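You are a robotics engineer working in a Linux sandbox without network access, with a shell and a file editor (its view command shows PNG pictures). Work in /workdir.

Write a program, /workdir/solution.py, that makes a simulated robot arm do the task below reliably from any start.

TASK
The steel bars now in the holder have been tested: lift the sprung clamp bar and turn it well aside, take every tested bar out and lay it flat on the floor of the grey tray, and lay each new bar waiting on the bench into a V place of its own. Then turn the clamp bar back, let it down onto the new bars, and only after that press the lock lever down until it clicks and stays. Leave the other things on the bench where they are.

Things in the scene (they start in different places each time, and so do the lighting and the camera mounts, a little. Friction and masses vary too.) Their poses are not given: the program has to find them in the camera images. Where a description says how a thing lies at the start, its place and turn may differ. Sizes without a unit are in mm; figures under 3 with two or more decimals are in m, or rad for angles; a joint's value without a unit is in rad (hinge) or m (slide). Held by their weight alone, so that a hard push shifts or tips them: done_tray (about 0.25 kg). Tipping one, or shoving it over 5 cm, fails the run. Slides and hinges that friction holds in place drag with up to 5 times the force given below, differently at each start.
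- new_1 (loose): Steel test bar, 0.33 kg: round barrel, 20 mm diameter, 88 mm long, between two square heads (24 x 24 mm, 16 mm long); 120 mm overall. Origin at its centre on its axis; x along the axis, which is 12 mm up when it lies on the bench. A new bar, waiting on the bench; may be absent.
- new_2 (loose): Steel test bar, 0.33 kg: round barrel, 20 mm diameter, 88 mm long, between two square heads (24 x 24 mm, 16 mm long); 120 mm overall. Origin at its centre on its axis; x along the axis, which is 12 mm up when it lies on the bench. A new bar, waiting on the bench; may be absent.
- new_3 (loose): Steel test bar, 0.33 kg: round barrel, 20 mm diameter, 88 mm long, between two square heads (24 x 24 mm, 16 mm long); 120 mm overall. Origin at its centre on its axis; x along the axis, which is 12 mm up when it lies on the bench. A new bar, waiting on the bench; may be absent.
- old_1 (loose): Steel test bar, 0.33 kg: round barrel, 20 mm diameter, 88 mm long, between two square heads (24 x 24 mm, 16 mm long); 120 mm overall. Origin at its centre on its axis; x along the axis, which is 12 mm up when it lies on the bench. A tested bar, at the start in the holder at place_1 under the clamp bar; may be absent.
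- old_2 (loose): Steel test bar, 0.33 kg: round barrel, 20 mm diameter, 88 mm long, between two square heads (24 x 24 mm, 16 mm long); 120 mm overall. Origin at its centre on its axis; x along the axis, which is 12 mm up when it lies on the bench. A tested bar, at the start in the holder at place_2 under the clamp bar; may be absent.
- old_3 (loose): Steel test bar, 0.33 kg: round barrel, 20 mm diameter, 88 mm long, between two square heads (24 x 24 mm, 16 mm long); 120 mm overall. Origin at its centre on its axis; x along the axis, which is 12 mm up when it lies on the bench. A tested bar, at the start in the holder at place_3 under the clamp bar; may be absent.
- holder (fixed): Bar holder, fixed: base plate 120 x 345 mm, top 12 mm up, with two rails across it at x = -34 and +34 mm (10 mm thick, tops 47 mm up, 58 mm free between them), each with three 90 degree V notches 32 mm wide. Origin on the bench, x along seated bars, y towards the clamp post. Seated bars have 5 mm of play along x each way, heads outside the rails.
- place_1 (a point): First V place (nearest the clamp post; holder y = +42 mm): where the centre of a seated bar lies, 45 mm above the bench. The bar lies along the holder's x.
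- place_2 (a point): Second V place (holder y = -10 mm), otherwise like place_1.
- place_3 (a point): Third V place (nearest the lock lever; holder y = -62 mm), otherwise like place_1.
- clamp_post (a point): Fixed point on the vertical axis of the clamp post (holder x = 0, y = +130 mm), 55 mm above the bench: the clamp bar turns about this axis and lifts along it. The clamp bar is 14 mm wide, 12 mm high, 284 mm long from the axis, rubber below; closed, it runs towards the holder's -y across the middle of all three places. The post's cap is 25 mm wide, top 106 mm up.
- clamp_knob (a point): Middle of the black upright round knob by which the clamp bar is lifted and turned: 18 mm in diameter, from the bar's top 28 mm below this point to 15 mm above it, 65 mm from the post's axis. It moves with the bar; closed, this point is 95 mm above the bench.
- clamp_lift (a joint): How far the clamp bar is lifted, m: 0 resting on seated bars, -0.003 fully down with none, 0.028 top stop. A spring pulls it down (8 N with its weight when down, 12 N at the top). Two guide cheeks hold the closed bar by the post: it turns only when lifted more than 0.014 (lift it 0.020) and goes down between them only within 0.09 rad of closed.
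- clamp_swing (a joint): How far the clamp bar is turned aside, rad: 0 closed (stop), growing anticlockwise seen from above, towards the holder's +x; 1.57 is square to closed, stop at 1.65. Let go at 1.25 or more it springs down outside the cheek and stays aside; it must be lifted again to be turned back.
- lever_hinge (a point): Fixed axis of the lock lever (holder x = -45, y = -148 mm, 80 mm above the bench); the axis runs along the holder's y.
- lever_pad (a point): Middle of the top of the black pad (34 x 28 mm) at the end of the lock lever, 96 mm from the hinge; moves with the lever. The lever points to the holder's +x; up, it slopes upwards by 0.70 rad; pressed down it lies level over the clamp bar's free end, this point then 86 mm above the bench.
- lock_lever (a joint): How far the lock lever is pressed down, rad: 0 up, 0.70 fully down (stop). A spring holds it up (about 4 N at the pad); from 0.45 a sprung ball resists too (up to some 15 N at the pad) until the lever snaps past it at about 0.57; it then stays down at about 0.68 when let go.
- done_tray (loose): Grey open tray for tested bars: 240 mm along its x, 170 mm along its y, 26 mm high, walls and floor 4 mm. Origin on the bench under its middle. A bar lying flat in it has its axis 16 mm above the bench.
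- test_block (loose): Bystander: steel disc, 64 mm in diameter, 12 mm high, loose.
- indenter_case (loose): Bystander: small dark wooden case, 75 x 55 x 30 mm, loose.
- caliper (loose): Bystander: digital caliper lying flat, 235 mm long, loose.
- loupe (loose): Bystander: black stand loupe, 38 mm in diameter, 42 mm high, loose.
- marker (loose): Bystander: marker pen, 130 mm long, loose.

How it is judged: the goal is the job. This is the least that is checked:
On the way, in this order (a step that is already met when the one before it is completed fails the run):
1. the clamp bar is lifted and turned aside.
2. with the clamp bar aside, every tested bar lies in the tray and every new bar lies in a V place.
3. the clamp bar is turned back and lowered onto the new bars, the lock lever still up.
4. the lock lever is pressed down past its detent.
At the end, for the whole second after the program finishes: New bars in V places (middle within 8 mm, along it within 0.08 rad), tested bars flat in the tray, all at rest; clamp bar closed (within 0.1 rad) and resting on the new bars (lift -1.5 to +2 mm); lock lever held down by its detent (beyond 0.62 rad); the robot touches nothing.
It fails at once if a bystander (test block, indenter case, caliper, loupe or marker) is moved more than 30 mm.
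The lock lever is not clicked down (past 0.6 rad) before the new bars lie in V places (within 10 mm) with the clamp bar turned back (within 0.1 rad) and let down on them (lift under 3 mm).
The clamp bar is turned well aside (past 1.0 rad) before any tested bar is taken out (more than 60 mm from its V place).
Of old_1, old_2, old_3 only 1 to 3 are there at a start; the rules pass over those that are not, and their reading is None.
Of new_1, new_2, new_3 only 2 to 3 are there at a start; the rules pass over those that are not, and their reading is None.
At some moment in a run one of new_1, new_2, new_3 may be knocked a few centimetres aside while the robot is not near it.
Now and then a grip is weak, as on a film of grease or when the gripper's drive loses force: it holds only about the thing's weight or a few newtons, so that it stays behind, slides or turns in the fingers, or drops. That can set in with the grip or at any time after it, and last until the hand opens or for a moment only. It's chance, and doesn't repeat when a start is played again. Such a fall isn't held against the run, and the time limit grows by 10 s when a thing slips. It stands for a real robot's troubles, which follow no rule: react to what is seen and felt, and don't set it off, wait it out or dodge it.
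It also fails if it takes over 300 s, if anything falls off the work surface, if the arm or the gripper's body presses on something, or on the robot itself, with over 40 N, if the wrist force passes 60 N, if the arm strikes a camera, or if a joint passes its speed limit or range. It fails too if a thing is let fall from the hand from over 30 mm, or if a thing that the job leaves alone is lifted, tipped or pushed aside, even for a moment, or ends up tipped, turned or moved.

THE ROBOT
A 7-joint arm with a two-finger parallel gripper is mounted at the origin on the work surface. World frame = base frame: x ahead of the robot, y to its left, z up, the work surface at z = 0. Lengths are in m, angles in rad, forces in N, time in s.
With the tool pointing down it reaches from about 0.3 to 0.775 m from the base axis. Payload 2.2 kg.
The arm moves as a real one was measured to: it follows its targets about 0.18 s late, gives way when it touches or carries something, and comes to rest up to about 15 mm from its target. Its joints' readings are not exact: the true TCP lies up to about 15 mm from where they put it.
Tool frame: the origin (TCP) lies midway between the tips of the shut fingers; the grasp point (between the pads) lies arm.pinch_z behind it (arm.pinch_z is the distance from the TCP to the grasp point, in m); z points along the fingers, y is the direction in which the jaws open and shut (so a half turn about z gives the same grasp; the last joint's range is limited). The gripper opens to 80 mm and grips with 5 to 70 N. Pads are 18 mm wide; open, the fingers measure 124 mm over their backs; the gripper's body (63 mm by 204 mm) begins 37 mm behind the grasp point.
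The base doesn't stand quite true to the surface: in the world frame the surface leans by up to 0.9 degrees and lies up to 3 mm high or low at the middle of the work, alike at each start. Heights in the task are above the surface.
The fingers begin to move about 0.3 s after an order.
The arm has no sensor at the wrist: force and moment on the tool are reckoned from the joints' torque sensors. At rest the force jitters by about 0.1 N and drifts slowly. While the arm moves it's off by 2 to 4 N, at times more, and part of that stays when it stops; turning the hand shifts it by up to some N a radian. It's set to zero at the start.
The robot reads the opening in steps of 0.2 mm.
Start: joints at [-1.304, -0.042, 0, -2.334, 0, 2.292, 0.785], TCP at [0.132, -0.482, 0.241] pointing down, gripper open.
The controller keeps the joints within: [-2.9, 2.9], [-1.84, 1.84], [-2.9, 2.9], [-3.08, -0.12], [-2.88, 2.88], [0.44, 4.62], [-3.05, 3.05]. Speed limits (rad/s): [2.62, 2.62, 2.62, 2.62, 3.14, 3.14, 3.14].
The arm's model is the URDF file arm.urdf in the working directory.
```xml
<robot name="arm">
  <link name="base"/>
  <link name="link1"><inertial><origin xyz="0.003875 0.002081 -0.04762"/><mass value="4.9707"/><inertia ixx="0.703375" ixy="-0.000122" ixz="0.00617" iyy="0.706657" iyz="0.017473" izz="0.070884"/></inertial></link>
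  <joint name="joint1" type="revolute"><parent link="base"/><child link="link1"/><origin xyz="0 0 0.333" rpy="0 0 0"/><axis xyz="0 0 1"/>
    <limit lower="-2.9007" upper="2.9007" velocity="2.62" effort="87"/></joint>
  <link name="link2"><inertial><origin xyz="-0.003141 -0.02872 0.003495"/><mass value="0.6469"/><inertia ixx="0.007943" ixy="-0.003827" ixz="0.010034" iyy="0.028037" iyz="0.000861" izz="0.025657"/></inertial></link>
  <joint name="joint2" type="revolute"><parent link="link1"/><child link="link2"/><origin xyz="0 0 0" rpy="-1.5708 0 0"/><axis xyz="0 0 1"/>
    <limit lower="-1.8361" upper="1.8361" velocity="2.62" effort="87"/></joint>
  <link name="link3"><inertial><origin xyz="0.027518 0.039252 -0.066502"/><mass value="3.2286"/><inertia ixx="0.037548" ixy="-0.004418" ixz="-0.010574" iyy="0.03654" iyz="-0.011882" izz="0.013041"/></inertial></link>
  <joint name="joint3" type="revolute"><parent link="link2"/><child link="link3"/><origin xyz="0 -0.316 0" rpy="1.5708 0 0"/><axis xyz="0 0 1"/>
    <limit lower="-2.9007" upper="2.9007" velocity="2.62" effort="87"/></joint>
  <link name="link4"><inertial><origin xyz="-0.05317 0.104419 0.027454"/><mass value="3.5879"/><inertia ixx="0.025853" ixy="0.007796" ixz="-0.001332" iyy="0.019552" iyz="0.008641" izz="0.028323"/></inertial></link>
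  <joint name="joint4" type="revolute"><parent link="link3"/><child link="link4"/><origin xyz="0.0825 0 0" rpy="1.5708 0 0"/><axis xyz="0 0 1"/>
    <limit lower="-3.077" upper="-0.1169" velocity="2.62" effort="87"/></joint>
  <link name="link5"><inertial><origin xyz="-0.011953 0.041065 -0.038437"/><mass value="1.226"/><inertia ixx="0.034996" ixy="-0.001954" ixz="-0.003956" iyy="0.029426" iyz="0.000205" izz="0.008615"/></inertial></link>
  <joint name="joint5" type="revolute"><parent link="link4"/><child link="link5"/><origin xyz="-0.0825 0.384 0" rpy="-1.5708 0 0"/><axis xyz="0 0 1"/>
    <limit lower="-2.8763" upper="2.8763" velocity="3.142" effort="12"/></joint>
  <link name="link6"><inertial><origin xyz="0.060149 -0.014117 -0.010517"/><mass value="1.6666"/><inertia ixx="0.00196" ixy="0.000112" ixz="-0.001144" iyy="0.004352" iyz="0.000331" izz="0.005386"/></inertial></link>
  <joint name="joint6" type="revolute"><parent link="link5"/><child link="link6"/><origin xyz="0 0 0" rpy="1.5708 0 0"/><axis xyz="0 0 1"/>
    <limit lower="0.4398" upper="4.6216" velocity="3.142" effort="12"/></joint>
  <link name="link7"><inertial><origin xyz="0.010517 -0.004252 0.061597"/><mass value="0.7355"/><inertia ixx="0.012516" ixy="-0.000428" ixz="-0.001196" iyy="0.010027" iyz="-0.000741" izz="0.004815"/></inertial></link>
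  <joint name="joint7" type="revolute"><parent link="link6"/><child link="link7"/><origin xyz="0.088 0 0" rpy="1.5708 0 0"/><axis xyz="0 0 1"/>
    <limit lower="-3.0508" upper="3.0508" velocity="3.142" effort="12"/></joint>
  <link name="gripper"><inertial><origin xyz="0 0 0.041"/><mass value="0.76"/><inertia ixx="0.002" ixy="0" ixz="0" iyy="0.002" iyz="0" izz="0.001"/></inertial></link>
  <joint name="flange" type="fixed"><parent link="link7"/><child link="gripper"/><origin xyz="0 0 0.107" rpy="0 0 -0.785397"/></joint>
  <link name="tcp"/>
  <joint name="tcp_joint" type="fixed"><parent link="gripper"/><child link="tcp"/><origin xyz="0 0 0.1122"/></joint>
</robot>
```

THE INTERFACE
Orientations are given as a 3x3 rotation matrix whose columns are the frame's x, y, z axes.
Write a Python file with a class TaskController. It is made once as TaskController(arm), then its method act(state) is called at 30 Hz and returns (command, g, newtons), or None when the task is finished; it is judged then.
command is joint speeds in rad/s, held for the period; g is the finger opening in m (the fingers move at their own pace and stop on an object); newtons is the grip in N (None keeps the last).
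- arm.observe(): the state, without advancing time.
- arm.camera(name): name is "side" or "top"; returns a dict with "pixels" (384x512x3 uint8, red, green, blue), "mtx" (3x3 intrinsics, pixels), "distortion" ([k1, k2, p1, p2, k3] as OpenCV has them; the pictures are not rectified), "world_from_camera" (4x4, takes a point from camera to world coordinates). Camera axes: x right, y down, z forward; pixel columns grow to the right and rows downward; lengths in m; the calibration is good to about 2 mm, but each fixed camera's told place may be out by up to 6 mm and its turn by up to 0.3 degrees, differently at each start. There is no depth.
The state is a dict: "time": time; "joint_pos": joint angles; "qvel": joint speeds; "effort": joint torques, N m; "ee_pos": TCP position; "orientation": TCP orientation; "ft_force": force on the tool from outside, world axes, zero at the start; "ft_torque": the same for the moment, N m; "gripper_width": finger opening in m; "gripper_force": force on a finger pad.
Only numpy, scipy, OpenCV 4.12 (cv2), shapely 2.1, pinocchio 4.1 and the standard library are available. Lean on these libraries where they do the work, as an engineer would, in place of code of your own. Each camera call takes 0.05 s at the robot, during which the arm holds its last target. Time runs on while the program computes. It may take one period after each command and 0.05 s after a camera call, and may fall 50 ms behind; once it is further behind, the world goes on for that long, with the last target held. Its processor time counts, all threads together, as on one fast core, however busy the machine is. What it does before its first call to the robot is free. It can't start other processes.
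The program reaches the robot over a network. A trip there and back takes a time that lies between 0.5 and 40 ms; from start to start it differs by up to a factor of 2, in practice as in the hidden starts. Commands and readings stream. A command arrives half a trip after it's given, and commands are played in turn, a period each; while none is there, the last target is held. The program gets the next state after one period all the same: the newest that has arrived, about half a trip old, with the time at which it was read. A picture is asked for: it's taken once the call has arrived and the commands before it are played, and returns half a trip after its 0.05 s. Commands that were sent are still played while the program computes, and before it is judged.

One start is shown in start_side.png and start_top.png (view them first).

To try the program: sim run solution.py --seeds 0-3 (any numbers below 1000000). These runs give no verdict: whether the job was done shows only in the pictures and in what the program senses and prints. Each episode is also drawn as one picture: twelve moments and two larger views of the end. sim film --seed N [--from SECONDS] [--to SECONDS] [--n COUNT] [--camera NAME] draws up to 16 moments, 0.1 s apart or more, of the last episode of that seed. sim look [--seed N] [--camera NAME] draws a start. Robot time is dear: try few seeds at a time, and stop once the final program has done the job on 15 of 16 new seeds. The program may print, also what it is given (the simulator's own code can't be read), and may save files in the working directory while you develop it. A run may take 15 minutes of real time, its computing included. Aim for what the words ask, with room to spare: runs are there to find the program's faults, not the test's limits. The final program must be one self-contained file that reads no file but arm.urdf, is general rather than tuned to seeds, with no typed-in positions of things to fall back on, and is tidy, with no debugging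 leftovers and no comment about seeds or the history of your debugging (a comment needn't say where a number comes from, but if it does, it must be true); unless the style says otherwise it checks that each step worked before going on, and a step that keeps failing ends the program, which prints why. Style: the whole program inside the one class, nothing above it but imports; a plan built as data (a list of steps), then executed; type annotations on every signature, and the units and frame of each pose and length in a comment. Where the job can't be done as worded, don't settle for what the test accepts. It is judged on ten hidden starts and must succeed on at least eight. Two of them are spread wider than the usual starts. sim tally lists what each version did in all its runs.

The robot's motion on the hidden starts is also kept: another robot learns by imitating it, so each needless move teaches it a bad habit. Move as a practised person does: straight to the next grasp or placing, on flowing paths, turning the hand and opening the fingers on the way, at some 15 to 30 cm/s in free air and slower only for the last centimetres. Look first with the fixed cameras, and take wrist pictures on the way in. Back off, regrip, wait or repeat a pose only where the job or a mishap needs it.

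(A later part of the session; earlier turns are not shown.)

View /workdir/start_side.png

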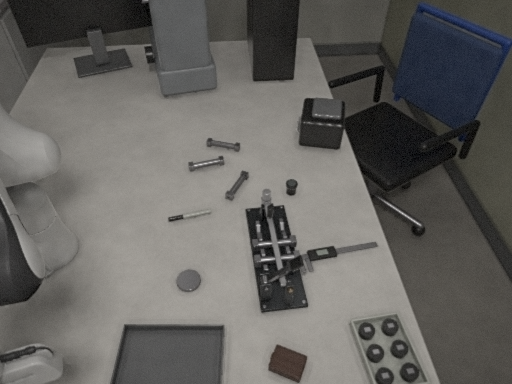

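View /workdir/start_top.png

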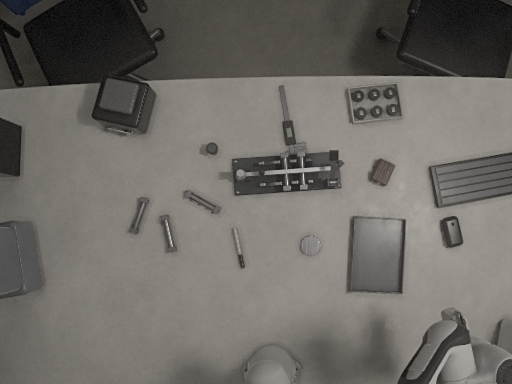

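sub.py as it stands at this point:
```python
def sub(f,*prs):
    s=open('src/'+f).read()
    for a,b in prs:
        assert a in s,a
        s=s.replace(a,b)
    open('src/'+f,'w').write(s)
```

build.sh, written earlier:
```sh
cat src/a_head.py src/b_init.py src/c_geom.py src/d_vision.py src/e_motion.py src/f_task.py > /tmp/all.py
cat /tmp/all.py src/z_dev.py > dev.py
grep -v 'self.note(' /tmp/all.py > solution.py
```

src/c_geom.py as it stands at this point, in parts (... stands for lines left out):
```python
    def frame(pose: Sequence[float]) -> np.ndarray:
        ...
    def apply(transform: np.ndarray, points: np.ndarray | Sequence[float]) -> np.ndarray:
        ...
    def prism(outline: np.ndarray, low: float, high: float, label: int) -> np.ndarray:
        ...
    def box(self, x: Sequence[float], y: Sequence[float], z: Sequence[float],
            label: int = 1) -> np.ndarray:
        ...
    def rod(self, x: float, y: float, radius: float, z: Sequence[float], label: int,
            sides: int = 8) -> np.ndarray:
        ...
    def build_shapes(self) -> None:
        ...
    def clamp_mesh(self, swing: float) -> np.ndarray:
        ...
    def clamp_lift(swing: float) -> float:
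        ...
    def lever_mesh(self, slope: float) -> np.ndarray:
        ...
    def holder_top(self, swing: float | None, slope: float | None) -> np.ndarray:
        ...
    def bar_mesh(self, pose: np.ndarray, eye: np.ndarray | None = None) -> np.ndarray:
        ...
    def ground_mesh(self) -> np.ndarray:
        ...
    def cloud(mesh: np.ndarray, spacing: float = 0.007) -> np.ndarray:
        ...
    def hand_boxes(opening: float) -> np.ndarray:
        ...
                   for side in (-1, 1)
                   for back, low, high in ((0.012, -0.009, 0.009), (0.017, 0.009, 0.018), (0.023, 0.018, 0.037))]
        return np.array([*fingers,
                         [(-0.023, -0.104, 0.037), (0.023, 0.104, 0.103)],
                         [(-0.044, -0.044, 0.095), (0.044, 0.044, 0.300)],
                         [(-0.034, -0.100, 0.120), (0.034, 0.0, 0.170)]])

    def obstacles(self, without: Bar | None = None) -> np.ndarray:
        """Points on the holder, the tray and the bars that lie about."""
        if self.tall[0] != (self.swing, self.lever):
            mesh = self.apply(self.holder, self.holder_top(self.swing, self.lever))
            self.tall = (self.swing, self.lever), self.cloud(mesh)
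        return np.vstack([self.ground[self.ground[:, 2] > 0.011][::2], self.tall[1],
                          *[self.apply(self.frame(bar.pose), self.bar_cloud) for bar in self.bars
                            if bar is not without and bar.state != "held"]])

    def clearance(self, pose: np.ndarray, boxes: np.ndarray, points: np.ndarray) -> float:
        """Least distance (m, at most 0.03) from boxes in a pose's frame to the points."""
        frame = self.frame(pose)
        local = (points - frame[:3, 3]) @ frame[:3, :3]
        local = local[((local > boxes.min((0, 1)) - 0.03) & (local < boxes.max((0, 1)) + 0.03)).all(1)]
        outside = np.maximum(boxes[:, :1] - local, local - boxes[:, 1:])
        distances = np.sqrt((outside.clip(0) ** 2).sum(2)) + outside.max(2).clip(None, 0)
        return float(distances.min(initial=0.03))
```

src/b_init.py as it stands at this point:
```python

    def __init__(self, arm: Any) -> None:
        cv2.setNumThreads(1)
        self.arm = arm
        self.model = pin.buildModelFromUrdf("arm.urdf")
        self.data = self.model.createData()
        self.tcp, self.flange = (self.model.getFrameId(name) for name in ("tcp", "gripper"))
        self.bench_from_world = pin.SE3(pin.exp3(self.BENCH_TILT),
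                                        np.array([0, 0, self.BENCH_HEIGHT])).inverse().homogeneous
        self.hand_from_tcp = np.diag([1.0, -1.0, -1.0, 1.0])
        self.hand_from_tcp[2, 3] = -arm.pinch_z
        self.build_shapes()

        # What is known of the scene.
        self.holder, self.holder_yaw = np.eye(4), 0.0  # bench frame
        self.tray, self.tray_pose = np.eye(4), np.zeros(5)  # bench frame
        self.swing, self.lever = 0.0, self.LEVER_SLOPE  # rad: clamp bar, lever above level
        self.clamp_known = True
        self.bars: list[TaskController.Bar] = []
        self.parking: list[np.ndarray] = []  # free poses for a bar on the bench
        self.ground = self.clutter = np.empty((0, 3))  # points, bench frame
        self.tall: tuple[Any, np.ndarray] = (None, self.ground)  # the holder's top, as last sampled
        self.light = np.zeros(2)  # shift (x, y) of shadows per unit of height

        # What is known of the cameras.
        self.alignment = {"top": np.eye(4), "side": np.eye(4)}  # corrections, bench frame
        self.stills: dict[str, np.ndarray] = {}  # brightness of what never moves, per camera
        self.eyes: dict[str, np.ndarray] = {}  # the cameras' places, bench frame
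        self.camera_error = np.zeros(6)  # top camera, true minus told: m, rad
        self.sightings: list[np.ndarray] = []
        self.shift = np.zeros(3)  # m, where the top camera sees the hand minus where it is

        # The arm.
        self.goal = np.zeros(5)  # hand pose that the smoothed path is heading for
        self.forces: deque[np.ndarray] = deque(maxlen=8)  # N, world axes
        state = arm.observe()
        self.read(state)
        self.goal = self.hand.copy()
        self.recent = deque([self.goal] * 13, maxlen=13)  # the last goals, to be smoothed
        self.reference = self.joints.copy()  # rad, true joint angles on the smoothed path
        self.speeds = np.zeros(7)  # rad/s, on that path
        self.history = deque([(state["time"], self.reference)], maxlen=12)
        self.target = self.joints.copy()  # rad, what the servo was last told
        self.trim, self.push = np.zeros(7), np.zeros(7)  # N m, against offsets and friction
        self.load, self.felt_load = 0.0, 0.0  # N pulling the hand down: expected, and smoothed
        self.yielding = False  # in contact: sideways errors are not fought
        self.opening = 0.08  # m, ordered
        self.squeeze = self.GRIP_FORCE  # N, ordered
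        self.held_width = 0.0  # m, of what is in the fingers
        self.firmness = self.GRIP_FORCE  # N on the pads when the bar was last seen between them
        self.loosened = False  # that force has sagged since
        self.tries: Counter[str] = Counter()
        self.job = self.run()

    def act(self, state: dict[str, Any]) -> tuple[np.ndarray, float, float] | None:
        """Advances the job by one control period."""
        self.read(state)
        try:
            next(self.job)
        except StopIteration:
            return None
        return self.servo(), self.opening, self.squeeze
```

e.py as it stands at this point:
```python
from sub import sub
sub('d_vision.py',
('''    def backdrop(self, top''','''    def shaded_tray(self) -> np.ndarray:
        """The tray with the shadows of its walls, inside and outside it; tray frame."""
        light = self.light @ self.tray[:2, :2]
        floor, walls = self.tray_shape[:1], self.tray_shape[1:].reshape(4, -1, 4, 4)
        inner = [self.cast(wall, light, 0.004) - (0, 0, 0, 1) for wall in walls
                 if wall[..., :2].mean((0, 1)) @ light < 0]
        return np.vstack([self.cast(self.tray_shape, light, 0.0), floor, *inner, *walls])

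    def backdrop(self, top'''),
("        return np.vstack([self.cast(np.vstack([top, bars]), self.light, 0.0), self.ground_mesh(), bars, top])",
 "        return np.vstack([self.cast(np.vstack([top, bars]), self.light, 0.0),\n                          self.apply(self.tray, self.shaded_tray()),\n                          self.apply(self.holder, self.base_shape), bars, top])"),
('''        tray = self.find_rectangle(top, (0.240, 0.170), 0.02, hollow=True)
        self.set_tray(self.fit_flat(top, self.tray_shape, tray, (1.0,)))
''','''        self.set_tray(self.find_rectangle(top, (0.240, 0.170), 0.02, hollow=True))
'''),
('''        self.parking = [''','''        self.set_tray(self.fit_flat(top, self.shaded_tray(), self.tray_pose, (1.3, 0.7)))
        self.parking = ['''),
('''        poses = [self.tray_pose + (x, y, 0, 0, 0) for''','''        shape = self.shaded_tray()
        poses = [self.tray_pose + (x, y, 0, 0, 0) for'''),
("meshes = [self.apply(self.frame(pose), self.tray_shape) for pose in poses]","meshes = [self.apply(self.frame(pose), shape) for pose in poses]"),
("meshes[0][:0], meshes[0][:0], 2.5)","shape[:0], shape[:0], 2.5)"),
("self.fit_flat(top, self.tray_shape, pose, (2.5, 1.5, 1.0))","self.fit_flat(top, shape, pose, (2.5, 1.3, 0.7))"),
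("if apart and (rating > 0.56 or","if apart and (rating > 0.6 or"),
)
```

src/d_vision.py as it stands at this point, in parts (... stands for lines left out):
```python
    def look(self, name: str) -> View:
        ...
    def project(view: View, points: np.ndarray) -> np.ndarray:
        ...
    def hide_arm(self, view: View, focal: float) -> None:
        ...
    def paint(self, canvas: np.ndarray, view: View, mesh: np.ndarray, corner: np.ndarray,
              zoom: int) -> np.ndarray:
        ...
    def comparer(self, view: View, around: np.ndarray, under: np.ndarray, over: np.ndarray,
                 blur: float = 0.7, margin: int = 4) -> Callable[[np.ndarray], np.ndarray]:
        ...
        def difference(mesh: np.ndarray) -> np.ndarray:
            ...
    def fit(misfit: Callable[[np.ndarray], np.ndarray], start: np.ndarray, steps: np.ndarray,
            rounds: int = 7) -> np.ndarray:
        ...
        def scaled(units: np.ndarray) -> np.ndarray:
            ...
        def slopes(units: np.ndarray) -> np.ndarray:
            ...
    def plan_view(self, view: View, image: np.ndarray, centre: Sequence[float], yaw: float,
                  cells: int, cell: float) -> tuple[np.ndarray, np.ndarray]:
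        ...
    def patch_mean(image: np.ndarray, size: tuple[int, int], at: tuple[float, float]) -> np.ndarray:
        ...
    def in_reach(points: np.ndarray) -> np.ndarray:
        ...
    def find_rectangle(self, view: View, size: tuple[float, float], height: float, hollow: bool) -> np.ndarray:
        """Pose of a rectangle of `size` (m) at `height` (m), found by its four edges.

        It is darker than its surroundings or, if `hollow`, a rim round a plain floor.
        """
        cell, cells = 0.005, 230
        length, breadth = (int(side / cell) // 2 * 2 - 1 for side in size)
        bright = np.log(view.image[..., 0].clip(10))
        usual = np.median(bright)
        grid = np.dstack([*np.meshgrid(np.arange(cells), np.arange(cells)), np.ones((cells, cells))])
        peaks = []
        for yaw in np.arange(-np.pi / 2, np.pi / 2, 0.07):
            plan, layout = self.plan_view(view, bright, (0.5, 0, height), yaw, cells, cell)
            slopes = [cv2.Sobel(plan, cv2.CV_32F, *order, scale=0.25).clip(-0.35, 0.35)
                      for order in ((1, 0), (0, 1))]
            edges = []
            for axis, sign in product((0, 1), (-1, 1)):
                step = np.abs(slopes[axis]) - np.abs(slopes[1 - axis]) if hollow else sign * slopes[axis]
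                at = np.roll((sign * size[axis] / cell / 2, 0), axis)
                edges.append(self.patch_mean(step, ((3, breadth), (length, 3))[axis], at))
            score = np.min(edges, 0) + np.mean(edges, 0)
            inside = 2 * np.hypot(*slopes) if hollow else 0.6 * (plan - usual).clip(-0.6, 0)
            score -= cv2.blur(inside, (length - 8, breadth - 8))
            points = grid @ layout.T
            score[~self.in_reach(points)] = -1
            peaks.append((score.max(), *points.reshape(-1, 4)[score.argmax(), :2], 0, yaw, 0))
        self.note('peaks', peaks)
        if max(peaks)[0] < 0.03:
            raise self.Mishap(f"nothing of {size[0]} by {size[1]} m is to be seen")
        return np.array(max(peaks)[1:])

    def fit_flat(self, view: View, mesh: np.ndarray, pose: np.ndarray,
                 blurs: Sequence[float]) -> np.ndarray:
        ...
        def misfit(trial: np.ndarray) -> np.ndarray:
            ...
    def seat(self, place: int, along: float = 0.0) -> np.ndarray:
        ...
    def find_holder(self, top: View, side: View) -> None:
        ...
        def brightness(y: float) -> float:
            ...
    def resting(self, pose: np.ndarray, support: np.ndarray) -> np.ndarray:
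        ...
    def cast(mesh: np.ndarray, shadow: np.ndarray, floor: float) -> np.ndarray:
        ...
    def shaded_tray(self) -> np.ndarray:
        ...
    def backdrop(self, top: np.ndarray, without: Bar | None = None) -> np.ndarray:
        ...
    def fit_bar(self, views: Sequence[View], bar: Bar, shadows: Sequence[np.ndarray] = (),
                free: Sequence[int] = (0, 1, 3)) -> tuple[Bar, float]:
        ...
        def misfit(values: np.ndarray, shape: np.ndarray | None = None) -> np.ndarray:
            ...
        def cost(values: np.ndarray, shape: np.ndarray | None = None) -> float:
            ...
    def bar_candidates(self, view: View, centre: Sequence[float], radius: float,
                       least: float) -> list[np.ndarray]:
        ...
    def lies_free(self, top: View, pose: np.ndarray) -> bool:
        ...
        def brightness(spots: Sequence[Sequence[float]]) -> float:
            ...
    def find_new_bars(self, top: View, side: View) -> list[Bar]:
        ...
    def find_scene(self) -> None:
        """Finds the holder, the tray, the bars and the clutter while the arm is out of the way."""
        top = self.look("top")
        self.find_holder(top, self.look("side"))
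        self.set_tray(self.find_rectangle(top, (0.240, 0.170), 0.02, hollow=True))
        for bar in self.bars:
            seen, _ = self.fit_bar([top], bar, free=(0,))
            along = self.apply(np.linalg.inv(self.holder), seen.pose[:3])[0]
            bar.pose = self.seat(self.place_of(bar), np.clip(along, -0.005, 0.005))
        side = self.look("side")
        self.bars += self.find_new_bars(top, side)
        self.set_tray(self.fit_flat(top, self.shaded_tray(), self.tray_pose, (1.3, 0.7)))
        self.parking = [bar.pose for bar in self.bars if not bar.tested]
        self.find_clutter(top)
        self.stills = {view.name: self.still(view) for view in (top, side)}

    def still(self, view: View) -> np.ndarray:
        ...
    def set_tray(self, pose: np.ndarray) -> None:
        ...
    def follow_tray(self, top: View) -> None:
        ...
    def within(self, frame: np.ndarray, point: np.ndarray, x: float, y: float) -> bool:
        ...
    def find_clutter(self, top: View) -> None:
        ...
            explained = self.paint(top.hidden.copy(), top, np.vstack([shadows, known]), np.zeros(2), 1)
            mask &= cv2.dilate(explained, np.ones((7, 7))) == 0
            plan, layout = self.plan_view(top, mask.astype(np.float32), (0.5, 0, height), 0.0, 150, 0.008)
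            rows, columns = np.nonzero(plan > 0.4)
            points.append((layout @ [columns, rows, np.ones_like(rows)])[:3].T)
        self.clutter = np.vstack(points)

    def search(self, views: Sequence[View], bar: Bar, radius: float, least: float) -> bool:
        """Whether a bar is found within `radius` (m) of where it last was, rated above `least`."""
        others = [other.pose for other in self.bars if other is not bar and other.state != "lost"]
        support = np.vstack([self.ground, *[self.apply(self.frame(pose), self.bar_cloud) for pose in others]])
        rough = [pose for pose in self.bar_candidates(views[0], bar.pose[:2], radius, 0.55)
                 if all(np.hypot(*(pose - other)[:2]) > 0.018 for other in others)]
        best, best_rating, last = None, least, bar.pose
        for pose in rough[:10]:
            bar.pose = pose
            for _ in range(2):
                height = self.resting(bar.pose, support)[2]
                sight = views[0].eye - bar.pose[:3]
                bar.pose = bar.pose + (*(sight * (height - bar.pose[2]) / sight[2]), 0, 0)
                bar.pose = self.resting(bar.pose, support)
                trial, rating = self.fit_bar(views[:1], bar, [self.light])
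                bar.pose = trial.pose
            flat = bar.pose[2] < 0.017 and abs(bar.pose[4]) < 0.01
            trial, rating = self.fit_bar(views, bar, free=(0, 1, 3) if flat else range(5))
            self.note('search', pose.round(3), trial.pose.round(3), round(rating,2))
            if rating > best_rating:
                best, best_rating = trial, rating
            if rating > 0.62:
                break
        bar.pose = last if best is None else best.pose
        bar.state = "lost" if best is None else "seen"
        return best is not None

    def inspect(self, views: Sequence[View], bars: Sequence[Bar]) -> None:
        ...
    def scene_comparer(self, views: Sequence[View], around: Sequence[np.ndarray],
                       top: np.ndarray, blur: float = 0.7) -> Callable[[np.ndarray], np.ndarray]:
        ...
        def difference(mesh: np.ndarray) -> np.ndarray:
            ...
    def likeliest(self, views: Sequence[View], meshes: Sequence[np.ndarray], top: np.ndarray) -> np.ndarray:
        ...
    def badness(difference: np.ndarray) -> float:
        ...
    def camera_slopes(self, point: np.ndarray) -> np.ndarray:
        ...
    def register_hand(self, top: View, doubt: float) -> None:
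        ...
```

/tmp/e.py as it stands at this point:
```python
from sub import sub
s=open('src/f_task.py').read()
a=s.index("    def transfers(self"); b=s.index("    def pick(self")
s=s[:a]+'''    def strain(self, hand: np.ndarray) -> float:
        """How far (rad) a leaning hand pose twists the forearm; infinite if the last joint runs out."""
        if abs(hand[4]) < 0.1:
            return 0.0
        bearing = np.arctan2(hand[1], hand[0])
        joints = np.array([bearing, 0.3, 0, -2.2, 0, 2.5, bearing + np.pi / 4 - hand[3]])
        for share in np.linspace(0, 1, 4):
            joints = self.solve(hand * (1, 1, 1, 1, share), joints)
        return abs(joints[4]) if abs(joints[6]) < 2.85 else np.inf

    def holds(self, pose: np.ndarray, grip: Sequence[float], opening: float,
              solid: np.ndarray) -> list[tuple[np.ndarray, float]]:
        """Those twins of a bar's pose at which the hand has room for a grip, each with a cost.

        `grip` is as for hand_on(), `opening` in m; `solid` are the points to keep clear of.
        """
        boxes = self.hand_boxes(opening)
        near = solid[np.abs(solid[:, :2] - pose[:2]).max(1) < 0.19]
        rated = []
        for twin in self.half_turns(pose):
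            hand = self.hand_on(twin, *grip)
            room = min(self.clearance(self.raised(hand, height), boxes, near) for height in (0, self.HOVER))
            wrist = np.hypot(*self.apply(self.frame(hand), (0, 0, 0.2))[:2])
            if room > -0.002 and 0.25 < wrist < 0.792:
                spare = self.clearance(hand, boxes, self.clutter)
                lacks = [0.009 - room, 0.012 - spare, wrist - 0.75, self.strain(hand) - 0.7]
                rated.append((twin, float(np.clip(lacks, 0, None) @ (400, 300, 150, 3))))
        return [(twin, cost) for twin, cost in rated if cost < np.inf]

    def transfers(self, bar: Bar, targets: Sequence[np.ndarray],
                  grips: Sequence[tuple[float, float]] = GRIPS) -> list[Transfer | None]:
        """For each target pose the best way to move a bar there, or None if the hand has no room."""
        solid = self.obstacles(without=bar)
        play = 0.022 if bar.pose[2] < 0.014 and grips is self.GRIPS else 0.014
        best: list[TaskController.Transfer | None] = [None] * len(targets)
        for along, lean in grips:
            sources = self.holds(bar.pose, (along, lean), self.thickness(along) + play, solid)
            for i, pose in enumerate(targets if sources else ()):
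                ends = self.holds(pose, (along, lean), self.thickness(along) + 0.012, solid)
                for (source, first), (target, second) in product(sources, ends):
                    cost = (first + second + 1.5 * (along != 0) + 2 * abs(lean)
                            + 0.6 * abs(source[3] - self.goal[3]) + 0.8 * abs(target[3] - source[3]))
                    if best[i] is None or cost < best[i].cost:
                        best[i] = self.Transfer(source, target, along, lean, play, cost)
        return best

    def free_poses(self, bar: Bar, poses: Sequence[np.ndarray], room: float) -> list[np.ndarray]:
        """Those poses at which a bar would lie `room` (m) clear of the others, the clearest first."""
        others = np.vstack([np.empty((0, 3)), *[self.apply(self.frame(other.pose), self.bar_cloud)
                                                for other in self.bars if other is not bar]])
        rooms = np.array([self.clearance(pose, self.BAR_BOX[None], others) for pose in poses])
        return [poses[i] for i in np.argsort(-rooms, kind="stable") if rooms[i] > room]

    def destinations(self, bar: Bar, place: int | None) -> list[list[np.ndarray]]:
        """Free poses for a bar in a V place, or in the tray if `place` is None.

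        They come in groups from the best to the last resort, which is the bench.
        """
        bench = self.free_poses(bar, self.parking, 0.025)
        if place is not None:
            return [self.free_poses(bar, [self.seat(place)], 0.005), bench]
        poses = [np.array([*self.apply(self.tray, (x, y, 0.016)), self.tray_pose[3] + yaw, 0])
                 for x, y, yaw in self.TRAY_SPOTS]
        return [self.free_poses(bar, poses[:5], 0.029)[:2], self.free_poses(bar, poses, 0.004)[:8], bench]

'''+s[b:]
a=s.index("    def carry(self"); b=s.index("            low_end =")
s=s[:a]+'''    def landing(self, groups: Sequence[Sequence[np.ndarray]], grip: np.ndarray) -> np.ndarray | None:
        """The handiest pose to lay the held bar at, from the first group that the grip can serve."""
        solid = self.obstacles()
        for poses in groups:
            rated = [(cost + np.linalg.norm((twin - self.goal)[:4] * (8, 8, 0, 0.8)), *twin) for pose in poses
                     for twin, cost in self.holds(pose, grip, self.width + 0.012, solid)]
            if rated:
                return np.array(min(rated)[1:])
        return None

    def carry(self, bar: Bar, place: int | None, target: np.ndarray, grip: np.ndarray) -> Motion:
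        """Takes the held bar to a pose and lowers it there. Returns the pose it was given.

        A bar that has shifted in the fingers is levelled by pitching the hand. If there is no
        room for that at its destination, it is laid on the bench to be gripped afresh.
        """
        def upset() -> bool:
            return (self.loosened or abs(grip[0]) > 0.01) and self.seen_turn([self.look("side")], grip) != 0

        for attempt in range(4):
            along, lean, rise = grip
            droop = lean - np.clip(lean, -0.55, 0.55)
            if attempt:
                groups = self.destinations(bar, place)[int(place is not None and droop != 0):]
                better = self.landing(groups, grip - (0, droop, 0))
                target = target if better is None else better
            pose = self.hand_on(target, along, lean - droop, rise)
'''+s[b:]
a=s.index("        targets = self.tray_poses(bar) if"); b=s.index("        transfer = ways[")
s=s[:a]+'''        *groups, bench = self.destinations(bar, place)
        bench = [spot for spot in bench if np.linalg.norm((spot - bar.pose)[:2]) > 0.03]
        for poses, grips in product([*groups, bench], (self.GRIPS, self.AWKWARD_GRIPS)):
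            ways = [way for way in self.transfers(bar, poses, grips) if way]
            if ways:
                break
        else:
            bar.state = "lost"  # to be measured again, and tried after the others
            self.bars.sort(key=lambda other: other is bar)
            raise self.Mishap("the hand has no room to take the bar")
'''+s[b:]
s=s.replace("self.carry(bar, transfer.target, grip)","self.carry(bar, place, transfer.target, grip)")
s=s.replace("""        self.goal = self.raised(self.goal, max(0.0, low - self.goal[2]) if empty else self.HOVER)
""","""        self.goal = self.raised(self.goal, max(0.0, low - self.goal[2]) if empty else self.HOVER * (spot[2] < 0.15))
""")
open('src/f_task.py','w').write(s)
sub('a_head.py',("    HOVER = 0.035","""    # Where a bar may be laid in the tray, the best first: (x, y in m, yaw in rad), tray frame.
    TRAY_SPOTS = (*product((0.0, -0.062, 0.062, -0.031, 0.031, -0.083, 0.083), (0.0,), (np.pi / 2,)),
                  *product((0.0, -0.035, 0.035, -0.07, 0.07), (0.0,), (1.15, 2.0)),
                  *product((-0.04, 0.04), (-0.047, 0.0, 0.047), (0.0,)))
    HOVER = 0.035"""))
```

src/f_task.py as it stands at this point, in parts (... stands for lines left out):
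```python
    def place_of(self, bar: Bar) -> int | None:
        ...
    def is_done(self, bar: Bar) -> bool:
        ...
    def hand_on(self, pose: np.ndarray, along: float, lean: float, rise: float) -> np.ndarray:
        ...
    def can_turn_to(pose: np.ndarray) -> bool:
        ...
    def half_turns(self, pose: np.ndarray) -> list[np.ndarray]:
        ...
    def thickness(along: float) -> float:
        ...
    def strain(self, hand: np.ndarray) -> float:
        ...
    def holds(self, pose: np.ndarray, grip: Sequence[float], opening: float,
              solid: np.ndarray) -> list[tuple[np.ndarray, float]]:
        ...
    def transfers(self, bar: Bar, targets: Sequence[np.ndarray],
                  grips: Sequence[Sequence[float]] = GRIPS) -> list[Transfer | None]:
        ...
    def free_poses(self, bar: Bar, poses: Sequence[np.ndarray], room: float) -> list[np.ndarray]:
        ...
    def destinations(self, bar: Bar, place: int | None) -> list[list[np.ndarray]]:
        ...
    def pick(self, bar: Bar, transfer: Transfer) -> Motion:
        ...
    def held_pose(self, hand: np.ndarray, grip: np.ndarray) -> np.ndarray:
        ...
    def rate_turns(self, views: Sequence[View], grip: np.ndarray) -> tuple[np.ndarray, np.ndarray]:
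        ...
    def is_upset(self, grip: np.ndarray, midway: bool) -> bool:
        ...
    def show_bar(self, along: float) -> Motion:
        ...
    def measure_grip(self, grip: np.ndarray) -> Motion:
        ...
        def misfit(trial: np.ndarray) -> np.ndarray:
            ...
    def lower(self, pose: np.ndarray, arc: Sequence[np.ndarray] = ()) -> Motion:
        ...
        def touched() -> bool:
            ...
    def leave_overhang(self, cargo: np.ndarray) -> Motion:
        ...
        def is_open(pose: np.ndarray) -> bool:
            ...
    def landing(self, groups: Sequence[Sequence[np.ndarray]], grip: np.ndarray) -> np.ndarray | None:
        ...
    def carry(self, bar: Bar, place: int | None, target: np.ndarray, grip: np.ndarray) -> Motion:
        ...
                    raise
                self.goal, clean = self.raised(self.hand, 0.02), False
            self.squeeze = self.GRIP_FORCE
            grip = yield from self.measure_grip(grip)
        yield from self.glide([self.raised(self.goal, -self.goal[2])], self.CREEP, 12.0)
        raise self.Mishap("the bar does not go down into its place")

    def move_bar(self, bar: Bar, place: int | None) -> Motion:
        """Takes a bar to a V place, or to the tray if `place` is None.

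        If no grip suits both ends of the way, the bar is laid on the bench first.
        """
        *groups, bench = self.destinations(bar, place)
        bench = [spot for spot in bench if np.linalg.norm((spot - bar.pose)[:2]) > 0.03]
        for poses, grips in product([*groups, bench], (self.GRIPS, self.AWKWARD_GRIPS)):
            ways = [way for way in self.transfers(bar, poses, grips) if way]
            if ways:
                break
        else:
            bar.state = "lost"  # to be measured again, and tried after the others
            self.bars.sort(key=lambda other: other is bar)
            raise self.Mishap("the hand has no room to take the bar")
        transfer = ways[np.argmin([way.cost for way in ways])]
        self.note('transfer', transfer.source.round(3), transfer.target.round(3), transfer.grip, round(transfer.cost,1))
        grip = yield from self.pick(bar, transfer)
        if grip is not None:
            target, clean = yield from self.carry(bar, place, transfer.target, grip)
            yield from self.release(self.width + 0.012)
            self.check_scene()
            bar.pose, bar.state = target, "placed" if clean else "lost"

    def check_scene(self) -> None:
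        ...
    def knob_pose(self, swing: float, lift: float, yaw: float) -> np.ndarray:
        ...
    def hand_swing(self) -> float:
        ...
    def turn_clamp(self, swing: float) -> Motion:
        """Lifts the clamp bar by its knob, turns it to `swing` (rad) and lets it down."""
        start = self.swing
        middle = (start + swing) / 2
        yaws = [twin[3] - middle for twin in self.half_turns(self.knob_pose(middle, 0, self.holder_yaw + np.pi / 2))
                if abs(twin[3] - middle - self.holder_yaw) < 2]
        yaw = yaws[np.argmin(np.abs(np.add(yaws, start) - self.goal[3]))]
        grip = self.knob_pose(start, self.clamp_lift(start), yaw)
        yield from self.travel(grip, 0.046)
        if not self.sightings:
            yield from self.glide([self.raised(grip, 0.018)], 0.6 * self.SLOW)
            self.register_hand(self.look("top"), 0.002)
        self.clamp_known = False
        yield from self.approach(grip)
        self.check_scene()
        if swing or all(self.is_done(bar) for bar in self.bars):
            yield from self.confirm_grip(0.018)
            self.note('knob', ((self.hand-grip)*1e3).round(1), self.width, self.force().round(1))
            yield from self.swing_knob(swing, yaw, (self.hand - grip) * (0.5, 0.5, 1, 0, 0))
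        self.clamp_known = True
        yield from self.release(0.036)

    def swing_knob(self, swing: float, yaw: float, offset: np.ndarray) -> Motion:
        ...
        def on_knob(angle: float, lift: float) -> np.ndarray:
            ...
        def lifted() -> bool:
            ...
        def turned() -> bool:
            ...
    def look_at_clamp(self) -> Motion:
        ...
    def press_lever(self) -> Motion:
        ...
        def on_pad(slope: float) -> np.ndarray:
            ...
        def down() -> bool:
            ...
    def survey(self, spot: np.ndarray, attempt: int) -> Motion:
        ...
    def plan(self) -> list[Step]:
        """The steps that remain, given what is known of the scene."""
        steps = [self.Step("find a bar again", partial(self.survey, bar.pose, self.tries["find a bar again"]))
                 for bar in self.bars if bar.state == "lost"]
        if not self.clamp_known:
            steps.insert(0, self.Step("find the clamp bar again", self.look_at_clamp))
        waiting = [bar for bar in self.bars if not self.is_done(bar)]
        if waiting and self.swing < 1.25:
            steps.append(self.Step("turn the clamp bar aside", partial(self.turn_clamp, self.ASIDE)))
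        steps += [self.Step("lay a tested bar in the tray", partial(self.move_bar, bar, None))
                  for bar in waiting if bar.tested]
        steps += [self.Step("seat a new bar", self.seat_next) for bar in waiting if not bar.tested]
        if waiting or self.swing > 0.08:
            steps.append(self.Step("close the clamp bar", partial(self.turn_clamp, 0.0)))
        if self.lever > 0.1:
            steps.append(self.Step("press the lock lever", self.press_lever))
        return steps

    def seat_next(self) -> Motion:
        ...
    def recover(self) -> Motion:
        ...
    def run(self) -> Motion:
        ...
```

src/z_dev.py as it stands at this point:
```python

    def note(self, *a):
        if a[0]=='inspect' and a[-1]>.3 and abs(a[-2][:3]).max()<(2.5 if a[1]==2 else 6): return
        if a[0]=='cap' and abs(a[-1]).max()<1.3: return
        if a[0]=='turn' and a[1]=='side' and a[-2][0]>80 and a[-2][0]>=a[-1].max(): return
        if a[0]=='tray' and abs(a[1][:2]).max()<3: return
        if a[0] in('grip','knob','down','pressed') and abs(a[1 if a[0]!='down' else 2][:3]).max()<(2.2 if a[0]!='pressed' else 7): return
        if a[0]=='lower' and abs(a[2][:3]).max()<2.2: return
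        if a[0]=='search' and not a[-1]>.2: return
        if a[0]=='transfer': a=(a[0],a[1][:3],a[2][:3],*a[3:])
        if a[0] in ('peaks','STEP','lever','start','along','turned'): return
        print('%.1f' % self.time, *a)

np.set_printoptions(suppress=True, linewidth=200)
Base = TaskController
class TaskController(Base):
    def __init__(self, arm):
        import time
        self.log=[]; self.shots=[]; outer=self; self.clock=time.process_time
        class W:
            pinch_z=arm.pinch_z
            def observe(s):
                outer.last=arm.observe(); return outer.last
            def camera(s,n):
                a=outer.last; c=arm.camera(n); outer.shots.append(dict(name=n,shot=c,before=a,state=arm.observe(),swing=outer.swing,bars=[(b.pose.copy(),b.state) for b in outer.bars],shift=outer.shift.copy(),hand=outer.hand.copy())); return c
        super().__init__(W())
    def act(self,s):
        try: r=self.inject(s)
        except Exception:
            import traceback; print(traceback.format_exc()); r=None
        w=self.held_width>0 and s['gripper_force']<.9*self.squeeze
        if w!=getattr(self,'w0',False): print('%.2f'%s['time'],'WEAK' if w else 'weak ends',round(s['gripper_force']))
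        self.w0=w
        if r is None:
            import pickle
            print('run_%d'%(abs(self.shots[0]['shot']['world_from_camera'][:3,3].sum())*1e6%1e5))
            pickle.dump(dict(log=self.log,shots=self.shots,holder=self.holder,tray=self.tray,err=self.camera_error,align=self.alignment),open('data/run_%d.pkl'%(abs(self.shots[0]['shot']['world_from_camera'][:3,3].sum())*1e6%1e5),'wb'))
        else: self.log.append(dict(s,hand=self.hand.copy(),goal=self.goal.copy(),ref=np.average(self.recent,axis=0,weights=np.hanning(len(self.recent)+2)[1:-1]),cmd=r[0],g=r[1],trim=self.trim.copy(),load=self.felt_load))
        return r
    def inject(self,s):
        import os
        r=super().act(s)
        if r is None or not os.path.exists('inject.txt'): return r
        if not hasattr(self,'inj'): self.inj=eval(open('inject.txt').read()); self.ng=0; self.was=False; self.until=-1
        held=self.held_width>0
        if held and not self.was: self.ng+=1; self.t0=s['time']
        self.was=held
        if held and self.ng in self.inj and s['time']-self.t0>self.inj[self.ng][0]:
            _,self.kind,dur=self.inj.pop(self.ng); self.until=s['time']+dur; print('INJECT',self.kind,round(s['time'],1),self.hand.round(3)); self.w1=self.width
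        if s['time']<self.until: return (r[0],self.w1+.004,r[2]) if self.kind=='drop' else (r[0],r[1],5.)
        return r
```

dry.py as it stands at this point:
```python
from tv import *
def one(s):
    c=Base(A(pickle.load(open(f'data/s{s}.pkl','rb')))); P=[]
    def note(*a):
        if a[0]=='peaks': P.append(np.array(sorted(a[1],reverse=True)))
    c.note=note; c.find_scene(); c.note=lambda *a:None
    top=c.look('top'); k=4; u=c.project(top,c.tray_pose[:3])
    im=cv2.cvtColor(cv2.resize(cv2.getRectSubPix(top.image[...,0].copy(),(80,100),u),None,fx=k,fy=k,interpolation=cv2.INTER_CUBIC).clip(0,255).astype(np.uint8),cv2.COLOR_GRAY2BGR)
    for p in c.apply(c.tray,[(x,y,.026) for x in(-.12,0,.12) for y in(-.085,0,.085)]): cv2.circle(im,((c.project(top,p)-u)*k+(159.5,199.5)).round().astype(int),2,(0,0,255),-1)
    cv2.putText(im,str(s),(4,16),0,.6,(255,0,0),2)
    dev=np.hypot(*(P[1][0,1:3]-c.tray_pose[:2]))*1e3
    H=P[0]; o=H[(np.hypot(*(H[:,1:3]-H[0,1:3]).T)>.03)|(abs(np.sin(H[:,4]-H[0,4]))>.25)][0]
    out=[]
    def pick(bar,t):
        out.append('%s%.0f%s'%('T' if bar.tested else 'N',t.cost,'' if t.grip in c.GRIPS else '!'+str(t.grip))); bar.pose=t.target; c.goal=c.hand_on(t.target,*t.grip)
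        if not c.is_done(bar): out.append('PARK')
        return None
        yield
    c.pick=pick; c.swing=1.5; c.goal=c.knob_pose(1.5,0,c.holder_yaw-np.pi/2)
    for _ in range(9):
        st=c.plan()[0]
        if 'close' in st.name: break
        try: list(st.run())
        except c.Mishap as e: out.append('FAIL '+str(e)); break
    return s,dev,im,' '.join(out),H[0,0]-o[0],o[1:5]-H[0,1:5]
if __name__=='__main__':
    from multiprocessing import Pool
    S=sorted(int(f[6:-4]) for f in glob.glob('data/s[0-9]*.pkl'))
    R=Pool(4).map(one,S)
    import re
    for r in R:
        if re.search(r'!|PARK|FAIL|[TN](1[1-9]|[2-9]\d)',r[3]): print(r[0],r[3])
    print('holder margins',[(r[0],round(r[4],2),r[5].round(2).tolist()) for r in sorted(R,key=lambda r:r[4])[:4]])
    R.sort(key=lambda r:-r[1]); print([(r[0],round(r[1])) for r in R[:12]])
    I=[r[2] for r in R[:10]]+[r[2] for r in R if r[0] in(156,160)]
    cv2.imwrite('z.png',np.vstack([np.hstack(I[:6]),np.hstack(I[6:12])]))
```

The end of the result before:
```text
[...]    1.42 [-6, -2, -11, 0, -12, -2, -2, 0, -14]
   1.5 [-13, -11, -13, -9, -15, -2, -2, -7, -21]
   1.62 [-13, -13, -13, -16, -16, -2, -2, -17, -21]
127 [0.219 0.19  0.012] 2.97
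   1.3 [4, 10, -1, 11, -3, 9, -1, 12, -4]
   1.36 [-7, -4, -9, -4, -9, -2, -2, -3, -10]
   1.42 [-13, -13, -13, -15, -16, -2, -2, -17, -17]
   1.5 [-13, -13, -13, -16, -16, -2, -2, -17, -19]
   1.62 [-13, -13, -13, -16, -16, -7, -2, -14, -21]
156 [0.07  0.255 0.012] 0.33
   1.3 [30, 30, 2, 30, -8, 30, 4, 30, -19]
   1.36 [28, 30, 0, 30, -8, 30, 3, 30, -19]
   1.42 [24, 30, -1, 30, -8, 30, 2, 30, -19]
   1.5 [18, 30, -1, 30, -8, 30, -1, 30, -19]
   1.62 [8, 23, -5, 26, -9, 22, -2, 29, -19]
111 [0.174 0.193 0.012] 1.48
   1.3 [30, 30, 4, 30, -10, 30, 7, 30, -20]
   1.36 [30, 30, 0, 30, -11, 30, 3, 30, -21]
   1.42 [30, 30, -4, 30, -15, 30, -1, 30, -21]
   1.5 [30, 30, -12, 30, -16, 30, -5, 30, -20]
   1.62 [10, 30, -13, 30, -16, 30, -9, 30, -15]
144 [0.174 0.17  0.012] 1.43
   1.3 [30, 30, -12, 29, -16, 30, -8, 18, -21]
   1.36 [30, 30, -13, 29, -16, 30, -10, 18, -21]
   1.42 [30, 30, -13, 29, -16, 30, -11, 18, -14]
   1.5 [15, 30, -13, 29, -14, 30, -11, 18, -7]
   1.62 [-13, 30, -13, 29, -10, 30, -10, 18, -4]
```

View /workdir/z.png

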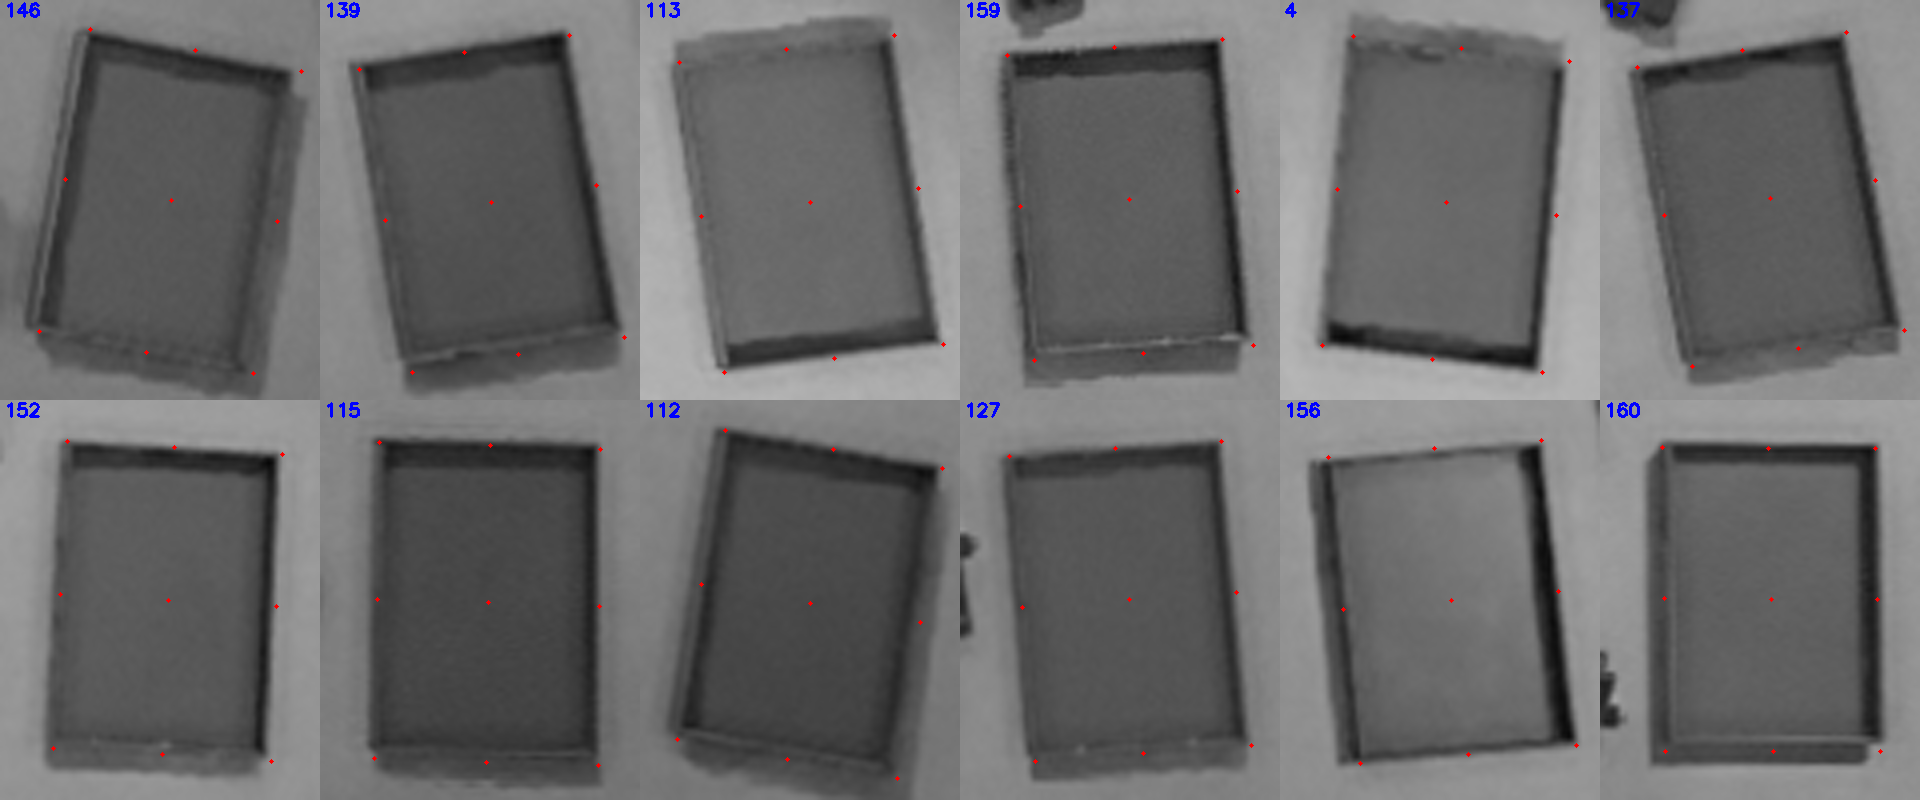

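```bash
cd /workdir && cat > e.py <<'E'
from sub import sub
s=open('src/c_geom.py').read()
a=s.index("    def obstacles(self"); b=s.index("    def clearance(self")
s=s[:a]+'''    def top_cloud(self, swing: float) -> np.ndarray:
        """Points on the parts above the rails, with the clamp bar at `swing` (rad)."""
        if (swing, self.lever) not in self.top_clouds:
            mesh = self.apply(self.holder, self.holder_top(swing, self.lever))
            self.top_clouds[swing, self.lever] = self.cloud(mesh)
        return self.top_clouds[swing, self.lever]

    def obstacles(self, without: Bar | None = None, swing: float | None = None) -> np.ndarray:
        """Points on the holder, the tray and the bars that lie about; `swing` is a supposed one."""
        return np.vstack([self.ground[self.ground[:, 2] > 0.011][::2],
                          self.top_cloud(self.swing if swing is None else swing),
                          *[self.apply(self.frame(bar.pose), self.bar_cloud) for bar in self.bars
                            if bar is not without and bar.state != "held"]])

'''+s[b:]
open('src/c_geom.py','w').write(s)
sub('b_init.py',("        self.tall: tuple[Any, np.ndarray] = (None, self.ground)  # the holder's top, as last sampled\n",
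"        self.top_clouds: dict[tuple[float, float], np.ndarray] = {}  # by swing and lever slope\n"),
("# free poses for a bar on the bench","# free poses for a bar on the bench, bench frame"))
sub('d_vision.py',
('''        self.parking = [bar.pose for bar in self.bars if not bar.tested]
        self.find_clutter(top)
''','''        self.find_clutter(top)
        self.find_parking()
'''),
('''    def search(self''','''    def find_parking(self) -> None:
        """Poses at and round the new bars' that are clear of the clutter and of the open clamp."""
        shifts = [(0, 0), *[(distance * np.cos(way), distance * np.sin(way))
                            for distance, way in product((0.06, 0.12), np.arange(8) * np.pi / 4)]]
        fixed = np.vstack([self.top_cloud(self.ASIDE), self.ground[::9]])
        poses = [bar.pose + (*shift, 0, 0, 0) for bar in self.bars if not bar.tested for shift in shifts]
        self.parking = [pose for pose in poses if 0.36 < np.hypot(*pose[:2]) < 0.72
                        and np.linalg.norm(fixed[:, :2] - pose[:2], axis=1).min() > 0.125
                        and self.clearance(pose, self.BAR_BOX[None], self.clutter) > 0.025]

    def search(self'''),
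("0.6 * (plan - usual).clip(-0.6, 0)","0.5 * (plan - usual).clip(-1.0, 0)"),
("score = np.min(edges, 0) + np.mean(edges, 0)","score = 2 * np.min(edges, 0) + np.mean(edges, 0)"),
)
sub('f_task.py',
('''    def destinations(self, bar: Bar, place: int | None) -> list[list[np.ndarray]]:
        """Free poses for a bar in a V place, or in the tray if `place` is None.
''','''    def is_trapped(self, bar: Bar) -> bool:
        """Whether the open clamp bar is in the hand's way at a bar, and the closed one is not."""
        x, y, z = self.apply(np.linalg.inv(self.holder), bar.pose[:3]) - self.POST
        if bar.state == "lost" or x < -0.05 or abs(y) > 0.16 or z > 0.03:
            return False
        grips, margin = (self.GRIPS, 3) if self.swing < 1.25 else (self.GRIPS + self.AWKWARD_GRIPS, 50)
        costs = []
        for swing in (0.0, self.ASIDE):
            solid = self.obstacles(bar, swing)
            costs.append(min((cost for grip in grips for _, cost in self.holds(
                bar.pose, grip, self.thickness(grip[0]) + 0.014, solid)), default=100))
        return costs[1] > costs[0] + margin

    def destinations(self, bar: Bar, place: int | str) -> list[list[np.ndarray]]:
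        """Free poses for a bar at `place`: the number of a V place, "tray" or "bench".
'''),
('''        bench = self.free_poses(bar, self.parking, 0.025)
        if place is not None:
''','''        nearest = np.argsort([np.linalg.norm((pose - bar.pose)[:2]) for pose in self.parking])
        bench = self.free_poses(bar, [self.parking[i] for i in nearest], 0.029)[:5]
        if place == "bench":
            return [bench]
        if place != "tray":
'''),
("def carry(self, bar: Bar, place: int | None,","def carry(self, bar: Bar, place: int | str,"),
("[int(place is not None and droop != 0):]","[int(isinstance(place, int) and droop != 0):]"),
('''    def move_bar(self, bar: Bar, place: int | None) -> Motion:
        """Takes a bar to a V place, or to the tray if `place` is None.
''','''    def move_bar(self, bar: Bar, place: int | str) -> Motion:
        """Takes a bar to `place`, which is as for destinations().
'''),
("        if swing or all(self.is_done(bar) for bar in self.bars):","        if swing or all(map(self.is_done, self.bars)) or any(map(self.is_trapped, self.bars)):"),
('''        if waiting and self.swing < 1.25:
''','''        trapped = [bar for bar in waiting if self.is_trapped(bar)]
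        if trapped and self.swing > 0.08:
            steps.append(self.Step("close the clamp bar", partial(self.turn_clamp, 0.0)))
        steps += [self.Step("move a bar out of the clamp bar's way", partial(self.move_bar, bar, "bench"))
                  for bar in trapped]
        if trapped or (waiting and self.swing < 1.25):
'''),
("partial(self.move_bar, bar, None))",'partial(self.move_bar, bar, "tray"))'),
)
sub('z_dev.py',("            print('run_%d'","            self.top_clouds={}; print('run_%d'"))
s=open('dry.py').read()
s=s.replace("c.pick=pick; c.swing=1.5; c.goal=c.knob_pose(1.5,0,c.holder_yaw-np.pi/2)","c.pick=pick; out.append('p%d'%len(c.parking))")
s=s.replace("        if 'close' in st.name: break\n","        if 'close' in st.name: break\n        if 'aside' in st.name: c.swing=1.485; c.goal=c.knob_pose(1.5,0,c.holder_yaw-np.pi/2); continue\n").replace("range(9)","range(11)").replace(r"|FAIL|",r"|FAIL|p[0-4] |")
open('dry.py','w').write(s)
E
python e.py; sh build.sh; python dry.py; python tv.py | awk '{print $1}' | wc -l; python tv.py | grep -o 'old . new .' | md5sum;  python tv.py | sed 's/H\[.*al//' | awk '{printf "%s:%s%s ",$1,$5,$7}'
```

```text
107 p15 N2 PARK T5 T3 T6 N1 N4
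109 p17 N1 PARK T3 T6 N2 N4
127 p12 N1 PARK T5 T2 T5 N3 N4
holder margins [(129, np.float64(0.07), [-0.0, 0.02, 0.0, 0.28]), (151, np.float64(0.18), [-0.02, -0.23, 0.0, 2.94]), (136, np.float64(0.21), [0.01, -0.01, 0.0, -0.28]), (11, np.float64(0.23), [0.01, -0.21, 0.0, -2.66])]
[(146, 23), (159, 21), (139, 20), (113, 19), (4, 19), (152, 19), (115, 19), (112, 18), (127, 18), (105, 17), (137, 17), (3, 17)]
84
b2cb912f8a58572a6b9418ac2af6a104  -
0:22 1:23 2:33 3:12 4:32 5:32 6:32 7:13 8:22 9:13 10:23 11:22 12:33 13:13 14:33 15:13 20:32 21:12 22:13 23:32 100:13 101:23 102:12 103:32 104:13 105:12 106:12 107:32 108:23 109:22 110:23 111:22 112:32 113:13 114:22 115:23 116:23 117:12 118:22 119:22 120:22 121:12 122:32 123:33 124:33 125:23 126:22 127:32 128:12 129:33 130:32 131:32 132:12 133:23 134:23 135:33 136:13 137:13 138:32 139:33 140:22 141:33 142:23 143:22 144:33 145:23 146:33 147:23 148:33 149:12 150:13 151:33 152:23 153:32 154:22 155:33 156:32 157:13 158:33 159:23 160:22 161:12 162:12 163:12
```

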